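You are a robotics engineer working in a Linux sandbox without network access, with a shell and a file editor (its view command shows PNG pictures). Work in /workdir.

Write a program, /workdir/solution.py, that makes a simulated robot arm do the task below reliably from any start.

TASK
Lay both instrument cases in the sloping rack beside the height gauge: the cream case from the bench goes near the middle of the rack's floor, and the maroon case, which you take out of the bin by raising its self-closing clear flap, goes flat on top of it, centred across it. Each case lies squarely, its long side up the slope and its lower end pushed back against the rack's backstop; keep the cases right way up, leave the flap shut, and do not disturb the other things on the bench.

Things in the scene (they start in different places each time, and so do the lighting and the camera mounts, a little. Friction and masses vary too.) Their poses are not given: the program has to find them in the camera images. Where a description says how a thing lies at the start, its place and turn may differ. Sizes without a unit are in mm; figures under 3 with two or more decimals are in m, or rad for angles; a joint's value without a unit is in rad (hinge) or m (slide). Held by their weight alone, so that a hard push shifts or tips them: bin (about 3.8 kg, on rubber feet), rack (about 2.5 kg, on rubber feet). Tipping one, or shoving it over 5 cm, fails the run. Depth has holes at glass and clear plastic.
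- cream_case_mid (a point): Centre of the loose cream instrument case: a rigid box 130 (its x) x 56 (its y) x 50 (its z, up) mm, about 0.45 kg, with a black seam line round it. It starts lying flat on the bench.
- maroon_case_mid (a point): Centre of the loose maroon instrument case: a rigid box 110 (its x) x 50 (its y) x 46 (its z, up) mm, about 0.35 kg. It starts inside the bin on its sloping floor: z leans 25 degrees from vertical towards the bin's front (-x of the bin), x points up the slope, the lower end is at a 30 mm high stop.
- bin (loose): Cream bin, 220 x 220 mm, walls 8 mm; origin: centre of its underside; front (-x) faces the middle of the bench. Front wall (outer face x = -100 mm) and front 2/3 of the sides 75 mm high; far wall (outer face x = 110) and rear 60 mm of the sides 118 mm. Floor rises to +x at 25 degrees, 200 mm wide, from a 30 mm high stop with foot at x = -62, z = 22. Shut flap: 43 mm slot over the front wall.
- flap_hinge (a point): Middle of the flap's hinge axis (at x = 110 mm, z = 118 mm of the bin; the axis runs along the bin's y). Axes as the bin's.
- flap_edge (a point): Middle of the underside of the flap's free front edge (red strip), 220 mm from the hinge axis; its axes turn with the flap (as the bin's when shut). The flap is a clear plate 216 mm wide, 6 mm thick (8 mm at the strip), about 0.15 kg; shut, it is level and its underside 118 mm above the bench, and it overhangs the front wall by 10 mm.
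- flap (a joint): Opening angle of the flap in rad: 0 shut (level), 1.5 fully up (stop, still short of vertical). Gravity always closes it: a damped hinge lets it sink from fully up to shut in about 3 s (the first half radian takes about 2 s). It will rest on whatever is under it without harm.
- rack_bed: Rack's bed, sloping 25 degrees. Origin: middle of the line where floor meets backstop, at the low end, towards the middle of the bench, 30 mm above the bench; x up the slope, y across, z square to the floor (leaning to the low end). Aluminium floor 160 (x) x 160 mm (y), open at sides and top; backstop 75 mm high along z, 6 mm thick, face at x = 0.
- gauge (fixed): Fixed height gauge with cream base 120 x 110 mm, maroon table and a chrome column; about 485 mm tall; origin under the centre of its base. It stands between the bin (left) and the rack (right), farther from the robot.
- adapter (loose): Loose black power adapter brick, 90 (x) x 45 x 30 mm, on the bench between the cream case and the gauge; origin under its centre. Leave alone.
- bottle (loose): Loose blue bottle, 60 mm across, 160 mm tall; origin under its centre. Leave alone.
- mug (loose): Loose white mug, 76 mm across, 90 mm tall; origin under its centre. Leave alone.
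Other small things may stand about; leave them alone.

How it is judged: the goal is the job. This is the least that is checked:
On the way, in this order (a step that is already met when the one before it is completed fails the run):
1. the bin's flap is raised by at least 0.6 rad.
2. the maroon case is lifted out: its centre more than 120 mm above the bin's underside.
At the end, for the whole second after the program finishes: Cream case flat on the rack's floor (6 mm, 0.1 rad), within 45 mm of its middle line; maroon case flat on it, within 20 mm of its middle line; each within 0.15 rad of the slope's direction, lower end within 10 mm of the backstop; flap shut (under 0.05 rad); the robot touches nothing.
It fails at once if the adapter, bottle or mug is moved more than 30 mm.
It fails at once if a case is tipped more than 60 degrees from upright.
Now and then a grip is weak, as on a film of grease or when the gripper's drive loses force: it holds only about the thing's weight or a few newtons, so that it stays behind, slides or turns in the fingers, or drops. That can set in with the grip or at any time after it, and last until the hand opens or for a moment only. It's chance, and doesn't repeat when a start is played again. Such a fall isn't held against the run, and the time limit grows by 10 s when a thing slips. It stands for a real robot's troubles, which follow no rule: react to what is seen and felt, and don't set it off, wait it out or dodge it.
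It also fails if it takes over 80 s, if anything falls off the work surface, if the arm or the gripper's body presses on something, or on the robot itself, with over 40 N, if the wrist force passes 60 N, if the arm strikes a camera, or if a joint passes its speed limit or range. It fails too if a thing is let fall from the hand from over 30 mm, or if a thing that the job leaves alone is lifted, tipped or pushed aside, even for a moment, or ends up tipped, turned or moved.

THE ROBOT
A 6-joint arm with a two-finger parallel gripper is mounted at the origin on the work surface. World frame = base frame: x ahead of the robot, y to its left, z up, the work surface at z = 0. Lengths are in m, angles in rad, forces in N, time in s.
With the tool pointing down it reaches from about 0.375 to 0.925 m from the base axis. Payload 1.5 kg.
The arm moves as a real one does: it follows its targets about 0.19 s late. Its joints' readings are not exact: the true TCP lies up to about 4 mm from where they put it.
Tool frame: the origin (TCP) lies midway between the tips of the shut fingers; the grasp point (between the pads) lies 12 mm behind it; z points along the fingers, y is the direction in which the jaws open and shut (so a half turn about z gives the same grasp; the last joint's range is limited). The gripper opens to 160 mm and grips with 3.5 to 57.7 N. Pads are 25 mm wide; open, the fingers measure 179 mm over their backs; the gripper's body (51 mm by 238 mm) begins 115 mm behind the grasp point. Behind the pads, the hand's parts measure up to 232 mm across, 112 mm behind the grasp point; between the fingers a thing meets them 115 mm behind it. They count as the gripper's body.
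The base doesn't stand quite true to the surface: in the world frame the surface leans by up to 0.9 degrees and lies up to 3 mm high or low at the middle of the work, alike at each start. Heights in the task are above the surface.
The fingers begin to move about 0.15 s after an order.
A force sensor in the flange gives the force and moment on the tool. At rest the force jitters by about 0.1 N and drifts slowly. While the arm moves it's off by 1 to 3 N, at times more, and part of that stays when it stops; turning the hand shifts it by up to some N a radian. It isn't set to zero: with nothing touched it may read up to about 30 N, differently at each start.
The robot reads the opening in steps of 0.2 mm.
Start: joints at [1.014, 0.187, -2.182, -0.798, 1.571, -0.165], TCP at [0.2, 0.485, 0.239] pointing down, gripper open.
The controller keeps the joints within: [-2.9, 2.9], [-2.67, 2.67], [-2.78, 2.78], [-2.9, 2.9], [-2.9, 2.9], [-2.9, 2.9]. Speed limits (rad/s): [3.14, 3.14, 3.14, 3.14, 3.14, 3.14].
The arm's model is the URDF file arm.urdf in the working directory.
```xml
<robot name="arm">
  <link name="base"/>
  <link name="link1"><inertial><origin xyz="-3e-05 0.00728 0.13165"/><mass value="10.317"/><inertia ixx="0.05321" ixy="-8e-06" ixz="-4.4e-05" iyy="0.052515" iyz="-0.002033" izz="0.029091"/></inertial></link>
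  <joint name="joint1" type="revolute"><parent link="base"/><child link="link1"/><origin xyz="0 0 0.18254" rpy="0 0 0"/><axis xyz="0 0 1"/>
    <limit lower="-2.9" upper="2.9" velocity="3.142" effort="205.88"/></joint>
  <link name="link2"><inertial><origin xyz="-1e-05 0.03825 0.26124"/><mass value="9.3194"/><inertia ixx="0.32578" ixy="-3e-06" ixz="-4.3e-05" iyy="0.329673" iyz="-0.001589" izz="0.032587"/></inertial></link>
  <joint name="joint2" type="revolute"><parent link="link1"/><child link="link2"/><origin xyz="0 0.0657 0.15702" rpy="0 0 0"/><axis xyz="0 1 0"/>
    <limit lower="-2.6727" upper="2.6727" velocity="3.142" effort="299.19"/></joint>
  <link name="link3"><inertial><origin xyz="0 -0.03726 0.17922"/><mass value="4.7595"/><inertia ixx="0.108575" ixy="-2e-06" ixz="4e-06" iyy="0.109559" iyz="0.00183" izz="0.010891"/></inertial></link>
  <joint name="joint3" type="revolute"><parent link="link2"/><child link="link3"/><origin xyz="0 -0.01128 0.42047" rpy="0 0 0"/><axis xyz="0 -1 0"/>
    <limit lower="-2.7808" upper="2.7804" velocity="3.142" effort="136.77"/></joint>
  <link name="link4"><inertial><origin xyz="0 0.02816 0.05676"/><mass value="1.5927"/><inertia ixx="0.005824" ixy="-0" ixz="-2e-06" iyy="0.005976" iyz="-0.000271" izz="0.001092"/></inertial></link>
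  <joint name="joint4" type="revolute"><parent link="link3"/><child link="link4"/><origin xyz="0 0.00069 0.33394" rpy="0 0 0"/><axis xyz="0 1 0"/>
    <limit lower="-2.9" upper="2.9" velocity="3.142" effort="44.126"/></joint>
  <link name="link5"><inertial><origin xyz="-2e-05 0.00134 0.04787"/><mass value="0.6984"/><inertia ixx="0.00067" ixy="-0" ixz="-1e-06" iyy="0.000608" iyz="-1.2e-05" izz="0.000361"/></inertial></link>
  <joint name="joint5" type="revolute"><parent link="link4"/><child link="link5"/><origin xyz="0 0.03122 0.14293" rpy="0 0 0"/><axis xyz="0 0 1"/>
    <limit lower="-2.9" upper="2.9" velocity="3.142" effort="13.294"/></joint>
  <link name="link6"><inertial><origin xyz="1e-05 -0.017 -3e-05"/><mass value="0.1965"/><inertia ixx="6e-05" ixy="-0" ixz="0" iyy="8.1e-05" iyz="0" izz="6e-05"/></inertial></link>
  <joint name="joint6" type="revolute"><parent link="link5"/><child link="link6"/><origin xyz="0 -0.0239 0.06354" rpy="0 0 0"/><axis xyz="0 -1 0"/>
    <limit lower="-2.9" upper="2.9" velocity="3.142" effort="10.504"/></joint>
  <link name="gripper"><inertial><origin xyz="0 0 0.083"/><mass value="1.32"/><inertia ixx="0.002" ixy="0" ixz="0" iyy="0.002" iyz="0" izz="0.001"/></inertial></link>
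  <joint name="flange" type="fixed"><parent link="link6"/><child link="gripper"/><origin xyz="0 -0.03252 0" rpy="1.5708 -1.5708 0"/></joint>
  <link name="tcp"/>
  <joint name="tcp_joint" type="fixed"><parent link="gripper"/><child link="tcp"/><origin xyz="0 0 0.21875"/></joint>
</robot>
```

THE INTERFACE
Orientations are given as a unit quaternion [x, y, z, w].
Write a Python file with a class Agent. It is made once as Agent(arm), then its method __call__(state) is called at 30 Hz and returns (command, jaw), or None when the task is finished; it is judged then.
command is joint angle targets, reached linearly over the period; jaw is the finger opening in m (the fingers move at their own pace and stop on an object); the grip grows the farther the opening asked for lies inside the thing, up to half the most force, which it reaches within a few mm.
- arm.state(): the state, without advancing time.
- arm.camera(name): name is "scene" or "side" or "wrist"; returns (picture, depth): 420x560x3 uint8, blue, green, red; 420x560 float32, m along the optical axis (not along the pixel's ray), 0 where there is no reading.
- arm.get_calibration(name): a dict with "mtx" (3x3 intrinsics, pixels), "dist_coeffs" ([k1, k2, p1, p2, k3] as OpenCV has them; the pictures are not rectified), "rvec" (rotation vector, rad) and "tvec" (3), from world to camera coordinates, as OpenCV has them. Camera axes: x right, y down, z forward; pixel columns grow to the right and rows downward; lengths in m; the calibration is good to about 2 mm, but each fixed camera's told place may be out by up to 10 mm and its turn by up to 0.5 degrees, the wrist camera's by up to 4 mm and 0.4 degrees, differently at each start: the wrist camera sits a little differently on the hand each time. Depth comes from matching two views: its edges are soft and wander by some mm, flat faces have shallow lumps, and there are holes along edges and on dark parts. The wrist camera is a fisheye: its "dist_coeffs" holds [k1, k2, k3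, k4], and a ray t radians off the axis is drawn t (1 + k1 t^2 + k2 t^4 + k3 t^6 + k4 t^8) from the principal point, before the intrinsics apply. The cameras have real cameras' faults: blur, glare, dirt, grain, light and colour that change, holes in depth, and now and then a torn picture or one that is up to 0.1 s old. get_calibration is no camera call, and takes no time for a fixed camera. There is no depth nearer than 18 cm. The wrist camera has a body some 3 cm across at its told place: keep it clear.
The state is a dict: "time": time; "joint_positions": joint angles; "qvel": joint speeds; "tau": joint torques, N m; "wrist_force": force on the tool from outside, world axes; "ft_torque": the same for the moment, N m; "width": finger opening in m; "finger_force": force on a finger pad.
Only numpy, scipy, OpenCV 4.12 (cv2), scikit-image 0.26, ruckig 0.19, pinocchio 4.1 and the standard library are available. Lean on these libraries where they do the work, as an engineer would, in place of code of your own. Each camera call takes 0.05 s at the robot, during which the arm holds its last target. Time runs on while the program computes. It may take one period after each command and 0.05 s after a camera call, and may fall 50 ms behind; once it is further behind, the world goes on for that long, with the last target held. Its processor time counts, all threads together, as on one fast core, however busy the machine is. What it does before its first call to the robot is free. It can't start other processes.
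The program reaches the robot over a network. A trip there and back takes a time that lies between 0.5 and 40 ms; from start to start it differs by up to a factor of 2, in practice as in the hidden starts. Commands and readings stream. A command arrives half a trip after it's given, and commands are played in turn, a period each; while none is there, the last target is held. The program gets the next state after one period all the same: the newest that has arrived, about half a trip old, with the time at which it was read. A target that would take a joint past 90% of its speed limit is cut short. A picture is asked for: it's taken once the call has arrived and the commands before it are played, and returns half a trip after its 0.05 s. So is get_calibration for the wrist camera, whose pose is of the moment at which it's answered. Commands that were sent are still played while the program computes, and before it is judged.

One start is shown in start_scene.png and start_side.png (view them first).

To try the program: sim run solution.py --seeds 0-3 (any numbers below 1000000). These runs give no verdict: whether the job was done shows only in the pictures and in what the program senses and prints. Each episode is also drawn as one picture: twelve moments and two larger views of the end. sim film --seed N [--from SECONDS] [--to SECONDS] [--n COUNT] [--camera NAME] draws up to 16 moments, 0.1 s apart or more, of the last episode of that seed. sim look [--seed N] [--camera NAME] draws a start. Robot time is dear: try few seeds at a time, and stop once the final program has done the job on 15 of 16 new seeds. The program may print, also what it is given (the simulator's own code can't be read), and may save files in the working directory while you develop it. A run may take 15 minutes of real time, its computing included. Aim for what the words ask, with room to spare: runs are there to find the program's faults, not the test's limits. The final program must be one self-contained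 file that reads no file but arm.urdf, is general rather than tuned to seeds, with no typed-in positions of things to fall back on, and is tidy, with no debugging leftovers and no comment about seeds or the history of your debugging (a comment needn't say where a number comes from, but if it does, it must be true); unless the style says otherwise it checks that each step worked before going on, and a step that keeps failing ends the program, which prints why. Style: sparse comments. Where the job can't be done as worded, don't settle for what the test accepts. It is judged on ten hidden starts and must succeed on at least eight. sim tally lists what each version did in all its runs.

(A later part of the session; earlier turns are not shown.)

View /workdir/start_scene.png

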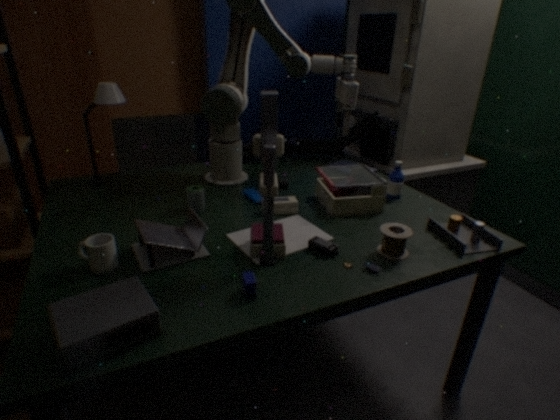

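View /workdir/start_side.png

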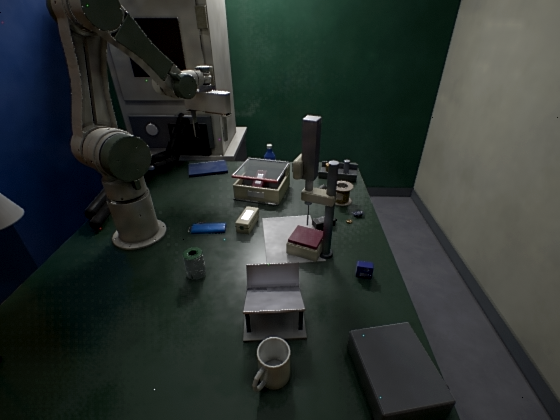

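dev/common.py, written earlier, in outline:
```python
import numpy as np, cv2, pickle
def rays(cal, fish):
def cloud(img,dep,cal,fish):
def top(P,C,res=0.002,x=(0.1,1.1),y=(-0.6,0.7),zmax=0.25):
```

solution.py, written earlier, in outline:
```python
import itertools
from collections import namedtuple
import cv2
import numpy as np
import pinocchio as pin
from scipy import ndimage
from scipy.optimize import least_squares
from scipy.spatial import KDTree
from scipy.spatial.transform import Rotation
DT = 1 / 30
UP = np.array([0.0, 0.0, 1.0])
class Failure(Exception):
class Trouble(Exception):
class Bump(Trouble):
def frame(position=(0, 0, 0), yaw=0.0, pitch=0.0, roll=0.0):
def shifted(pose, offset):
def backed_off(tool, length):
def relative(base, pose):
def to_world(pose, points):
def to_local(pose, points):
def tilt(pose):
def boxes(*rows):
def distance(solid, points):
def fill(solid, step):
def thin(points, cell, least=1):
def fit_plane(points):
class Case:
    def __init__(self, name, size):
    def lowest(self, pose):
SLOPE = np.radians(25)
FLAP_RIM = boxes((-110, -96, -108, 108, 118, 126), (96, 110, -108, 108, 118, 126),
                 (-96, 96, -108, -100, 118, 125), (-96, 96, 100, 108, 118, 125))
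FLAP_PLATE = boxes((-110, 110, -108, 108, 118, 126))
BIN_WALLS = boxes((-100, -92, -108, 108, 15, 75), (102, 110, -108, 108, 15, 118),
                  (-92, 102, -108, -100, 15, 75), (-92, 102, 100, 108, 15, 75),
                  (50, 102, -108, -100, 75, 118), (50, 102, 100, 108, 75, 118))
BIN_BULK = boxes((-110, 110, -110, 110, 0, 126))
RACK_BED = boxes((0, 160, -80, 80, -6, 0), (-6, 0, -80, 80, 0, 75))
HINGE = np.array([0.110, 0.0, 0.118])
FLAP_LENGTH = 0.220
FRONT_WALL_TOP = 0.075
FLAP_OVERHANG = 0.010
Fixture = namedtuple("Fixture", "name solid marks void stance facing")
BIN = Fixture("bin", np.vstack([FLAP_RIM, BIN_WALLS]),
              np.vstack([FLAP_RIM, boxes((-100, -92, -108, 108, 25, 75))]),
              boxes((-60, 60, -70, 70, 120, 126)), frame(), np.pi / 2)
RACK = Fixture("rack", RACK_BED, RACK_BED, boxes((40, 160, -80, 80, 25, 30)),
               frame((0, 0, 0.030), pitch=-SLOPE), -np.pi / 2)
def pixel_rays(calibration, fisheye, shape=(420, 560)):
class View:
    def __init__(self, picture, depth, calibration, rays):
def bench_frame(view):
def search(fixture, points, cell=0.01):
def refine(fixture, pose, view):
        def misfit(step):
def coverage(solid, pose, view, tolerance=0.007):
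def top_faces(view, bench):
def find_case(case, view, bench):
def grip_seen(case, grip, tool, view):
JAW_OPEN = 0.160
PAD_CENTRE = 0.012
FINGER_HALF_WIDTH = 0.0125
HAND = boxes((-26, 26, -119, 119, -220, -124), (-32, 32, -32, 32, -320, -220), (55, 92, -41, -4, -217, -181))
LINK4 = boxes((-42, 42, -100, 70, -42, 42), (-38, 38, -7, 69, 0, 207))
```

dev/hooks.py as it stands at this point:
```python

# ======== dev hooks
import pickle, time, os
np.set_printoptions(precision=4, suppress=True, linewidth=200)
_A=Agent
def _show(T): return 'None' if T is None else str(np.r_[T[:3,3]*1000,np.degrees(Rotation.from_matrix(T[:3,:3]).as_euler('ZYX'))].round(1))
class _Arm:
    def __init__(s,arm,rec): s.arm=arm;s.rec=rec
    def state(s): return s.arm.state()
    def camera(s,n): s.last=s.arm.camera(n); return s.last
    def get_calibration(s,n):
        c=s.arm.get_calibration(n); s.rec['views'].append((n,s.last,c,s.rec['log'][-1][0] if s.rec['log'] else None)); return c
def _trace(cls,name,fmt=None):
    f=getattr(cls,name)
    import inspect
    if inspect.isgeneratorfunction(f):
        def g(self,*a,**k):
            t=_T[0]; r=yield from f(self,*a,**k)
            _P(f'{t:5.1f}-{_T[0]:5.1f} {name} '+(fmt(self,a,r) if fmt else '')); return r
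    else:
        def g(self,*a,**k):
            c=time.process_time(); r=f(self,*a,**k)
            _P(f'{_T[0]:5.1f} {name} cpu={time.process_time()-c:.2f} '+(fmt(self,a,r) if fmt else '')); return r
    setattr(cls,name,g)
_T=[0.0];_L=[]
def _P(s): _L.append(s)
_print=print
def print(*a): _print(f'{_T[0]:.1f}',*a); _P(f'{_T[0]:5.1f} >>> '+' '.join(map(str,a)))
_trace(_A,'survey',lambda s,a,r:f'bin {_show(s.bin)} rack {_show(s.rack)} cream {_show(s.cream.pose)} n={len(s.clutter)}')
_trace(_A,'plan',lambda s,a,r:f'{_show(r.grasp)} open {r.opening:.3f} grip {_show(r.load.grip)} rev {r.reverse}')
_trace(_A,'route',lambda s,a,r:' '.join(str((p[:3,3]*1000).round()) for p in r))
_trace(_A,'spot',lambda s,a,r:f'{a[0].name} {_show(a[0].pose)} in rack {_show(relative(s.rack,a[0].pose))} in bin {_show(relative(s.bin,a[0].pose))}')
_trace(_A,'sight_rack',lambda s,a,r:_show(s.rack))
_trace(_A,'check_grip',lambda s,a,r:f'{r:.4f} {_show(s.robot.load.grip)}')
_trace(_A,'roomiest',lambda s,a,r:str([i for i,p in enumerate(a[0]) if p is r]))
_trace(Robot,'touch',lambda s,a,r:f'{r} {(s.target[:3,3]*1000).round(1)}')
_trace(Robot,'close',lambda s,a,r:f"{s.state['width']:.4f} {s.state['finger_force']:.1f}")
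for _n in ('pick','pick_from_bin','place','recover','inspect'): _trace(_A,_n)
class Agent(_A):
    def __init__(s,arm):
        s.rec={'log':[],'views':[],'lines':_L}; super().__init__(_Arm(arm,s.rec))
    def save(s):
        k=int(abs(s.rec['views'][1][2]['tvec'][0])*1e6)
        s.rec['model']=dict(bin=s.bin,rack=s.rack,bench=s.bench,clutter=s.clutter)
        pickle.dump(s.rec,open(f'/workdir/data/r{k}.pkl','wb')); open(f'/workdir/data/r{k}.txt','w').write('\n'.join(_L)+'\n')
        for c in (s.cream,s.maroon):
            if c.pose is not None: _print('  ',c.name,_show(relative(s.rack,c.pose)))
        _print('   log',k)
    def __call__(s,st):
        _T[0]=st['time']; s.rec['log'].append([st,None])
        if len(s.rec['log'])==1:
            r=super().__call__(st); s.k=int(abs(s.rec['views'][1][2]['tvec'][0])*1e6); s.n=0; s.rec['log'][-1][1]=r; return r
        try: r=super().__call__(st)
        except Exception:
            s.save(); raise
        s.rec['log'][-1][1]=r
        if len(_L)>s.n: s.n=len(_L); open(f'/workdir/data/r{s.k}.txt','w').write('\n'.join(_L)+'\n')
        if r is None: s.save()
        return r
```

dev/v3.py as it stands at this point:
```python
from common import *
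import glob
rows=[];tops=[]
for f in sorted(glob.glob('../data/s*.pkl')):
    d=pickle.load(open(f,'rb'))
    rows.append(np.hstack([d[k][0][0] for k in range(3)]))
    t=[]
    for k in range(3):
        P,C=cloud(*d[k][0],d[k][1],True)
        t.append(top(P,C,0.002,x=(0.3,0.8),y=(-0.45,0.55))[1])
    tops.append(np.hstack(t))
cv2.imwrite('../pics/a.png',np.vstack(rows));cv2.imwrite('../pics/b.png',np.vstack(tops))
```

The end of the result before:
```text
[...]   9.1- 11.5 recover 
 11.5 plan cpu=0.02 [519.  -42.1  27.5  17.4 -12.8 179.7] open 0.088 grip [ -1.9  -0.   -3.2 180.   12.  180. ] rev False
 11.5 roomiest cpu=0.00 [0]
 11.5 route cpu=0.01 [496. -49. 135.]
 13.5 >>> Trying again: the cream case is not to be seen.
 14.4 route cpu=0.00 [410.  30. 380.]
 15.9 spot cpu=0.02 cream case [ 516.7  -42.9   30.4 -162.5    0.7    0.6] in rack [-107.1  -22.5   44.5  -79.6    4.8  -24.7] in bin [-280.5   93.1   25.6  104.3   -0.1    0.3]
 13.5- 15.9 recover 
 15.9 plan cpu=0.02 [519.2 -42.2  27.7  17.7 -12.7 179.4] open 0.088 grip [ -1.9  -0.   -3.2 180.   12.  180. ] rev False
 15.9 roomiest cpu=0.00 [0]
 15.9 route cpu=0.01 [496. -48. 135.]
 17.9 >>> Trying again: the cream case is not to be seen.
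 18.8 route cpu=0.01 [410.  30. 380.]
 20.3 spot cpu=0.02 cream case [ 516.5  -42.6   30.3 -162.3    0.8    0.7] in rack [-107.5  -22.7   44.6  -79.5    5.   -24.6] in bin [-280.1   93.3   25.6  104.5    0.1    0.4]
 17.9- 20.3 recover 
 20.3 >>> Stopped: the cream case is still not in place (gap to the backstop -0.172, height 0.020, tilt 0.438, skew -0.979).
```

```bash
cd /workdir/dev; cat > lv.py <<'E'
import sys,os,pickle,time; os.chdir('/workdir'); sys.path.insert(0,'/workdir'); sys.path.insert(0,'/workdir/dev')
from solution import *
from common import plot
np.set_printoptions(precision=4,suppress=True,linewidth=200)
def show(T): return 'None' if T is None else str(np.r_[T[:3,3]*1000,np.degrees(Rotation.from_matrix(T[:3,:3]).as_euler('ZYX'))].round(1))
def load(k): return pickle.load(open(f'data/r{k}.pkl','rb'))
def mk(v): n,(im,dep),cal,st=v; return View(im,dep,cal,pixel_rays(cal,n=='wrist'))
def dcol(dep,lo=0.15,hi=0.5):
    c=cv2.applyColorMap(np.clip((dep-lo)/(hi-lo)*255,0,255).astype(np.uint8),cv2.COLORMAP_TURBO);c[dep==0]=0;return c
def sheet(r,idx,out='pics/a.png'):
    t=[]
    for i in idx:
        v=r['views'][i];a=np.vstack([v[1][0],dcol(v[1][1])]);cv2.putText(a,f"{i} t={v[3]['time']:.1f}",(5,20),0,0.6,(0,255,255),2);t.append(a)
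    while len(t)>3 and len(t)%3: t.append(t[0]*0)
    cv2.imwrite(out,np.vstack([np.hstack(t[i:i+3]) for i in range(0,len(t),3)]))
def traces(r,t0=0,t1=999,out='pics/b.png'):
    K=Kinematics();L=[l for l in r['log'] if l[1] is not None and t0<=l[0]['time']<=t1]
    t=np.array([l[0]['time'] for l in L]);g=lambda k:np.array([l[0][k] for l in L])
    T=np.array([K.forward(q) for q in g('joint_positions')]);C=np.array([K.forward(l[1][0]) for l in L])
    F=np.einsum('ni,nij->nj',g('wrist_force'),T[:,:3,:3]);M=np.einsum('ni,nij->nj',g('ft_torque'),T[:,:3,:3])
    cv2.imwrite(out,plot([(t,np.c_[T[:,:3,3]-T[0,:3,3],C[:,:3,3]-T[0,:3,3]]),(t,F-F[0]),(t,M-M[0]),(t,np.c_[g('width'),[l[1][1] for l in L]]),(t,g('finger_force'))],w=1600,labels=['pos','F tool','M tool','width','finger']))
E
python3 -c "
from lv import *
r=load(575845);sheet(r,[2,3]);b=r['model']['bench']
for i in (2,3,4):
  for top,l,w in top_faces(mk(r['views'][i]),b): print(i,show(top),round(l,4),round(w,4))
"
```

View /workdir/pics/a.png

```text
2 [828.4 299.7  88.1  75.1   0.4  -1.3] 0.0904 0.0879
2 [743.2 -41.8  73.1 151.7   0.8  -0.3] 0.1116 0.0972
2 [ 846.9 -539.7   82.1  -79.1   -0.2    0.6] 0.1985 0.1525
2 [ 555.6 -225.9   70.4   95.8   25.4   -0.8] 0.1568 0.1559
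2 [ 515.9  -42.8   55.3 -162.     0.8    0.2] 0.1252 0.0528
2 [ 505.4   63.7   34.7 -164.2    0.7    0.1] 0.0854 0.0417
3 [804.6 299.1  86.6  82.7   0.2  -1. ] 0.0956 0.051
3 [742.3 -45.4  72.9 150.4   0.8  -0. ] 0.1125 0.0987
3 [ 840.8 -195.5   60.4  171.3    0.5    0.2] 0.0519 0.0273
3 [ 834.8 -494.4   82.7 -172.7    0.7    0.5] 0.1582 0.1031
3 [ 517.8   63.6   34.5 -163.9    0.2    0.6] 0.0601 0.0429
3 [548.5 -36.3  55.5  17.9  -0.3  -0.7] 0.058 0.0535
3 [ 506.1   60.3   34.3 -163.3    0.7    0.5] 0.0843 0.0428
3 [ 600.7 -232.7   75.7  105.7   25.3    3.5] 0.1145 0.083
3 [538.1 -40.8  55.4  17.9  -0.4  -0.6] 0.0806 0.0558
3 [ 571.7 -214.8   65.3   15.7    3.7  -25.2] 0.1073 0.1046
3 [487.9 -55.6  54.8  17.9  -0.9  -0.7] 0.0716 0.0532
3 [ 539.9 -261.9   85.5  -72.   -25.    -4.4] 0.0992 0.0936
4 [743.  -46.2  72.9 150.9   0.8   0.1] 0.1158 0.0979
4 [ 840.5 -196.5   60.5  168.6    0.3    0.5] 0.0524 0.0267
4 [ 834.9 -496.8   82.7 -169.8    0.7    0.7] 0.1509 0.1037
4 [ 520.5   64.3   34.5 -161.3    0.1    0.7] 0.0556 0.0415
4 [ 604.  -223.4   71.6  104.    25.5    2.8] 0.103 0.0728
4 [ 605.1 -247.2   82.9  106.6   25.2    3.9] 0.1048 0.0735
4 [ 572.1 -186.7   52.1   15.3    3.5  -25.2] 0.1115 0.0868
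4 [ 498.    58.3   34.2 -163.9    0.8    0.8] 0.0756 0.0436
4 [ 569.  -203.4   59.8  -71.9  -25.2   -4.3] 0.1152 0.0961
4 [ 593.2 -261.5   88.9  107.5   25.     4.1] 0.0898 0.0852
4 [ 501.9  -51.1   55.  -162.1    0.8    0.7] 0.0754 0.0534
4 [ 486.1  -56.2   54.8 -162.1    0.9    0.8] 0.0681 0.0534
4 [483.5 -54.6  54.7  18.8  -0.9  -0.9] 0.0638 0.0494
```

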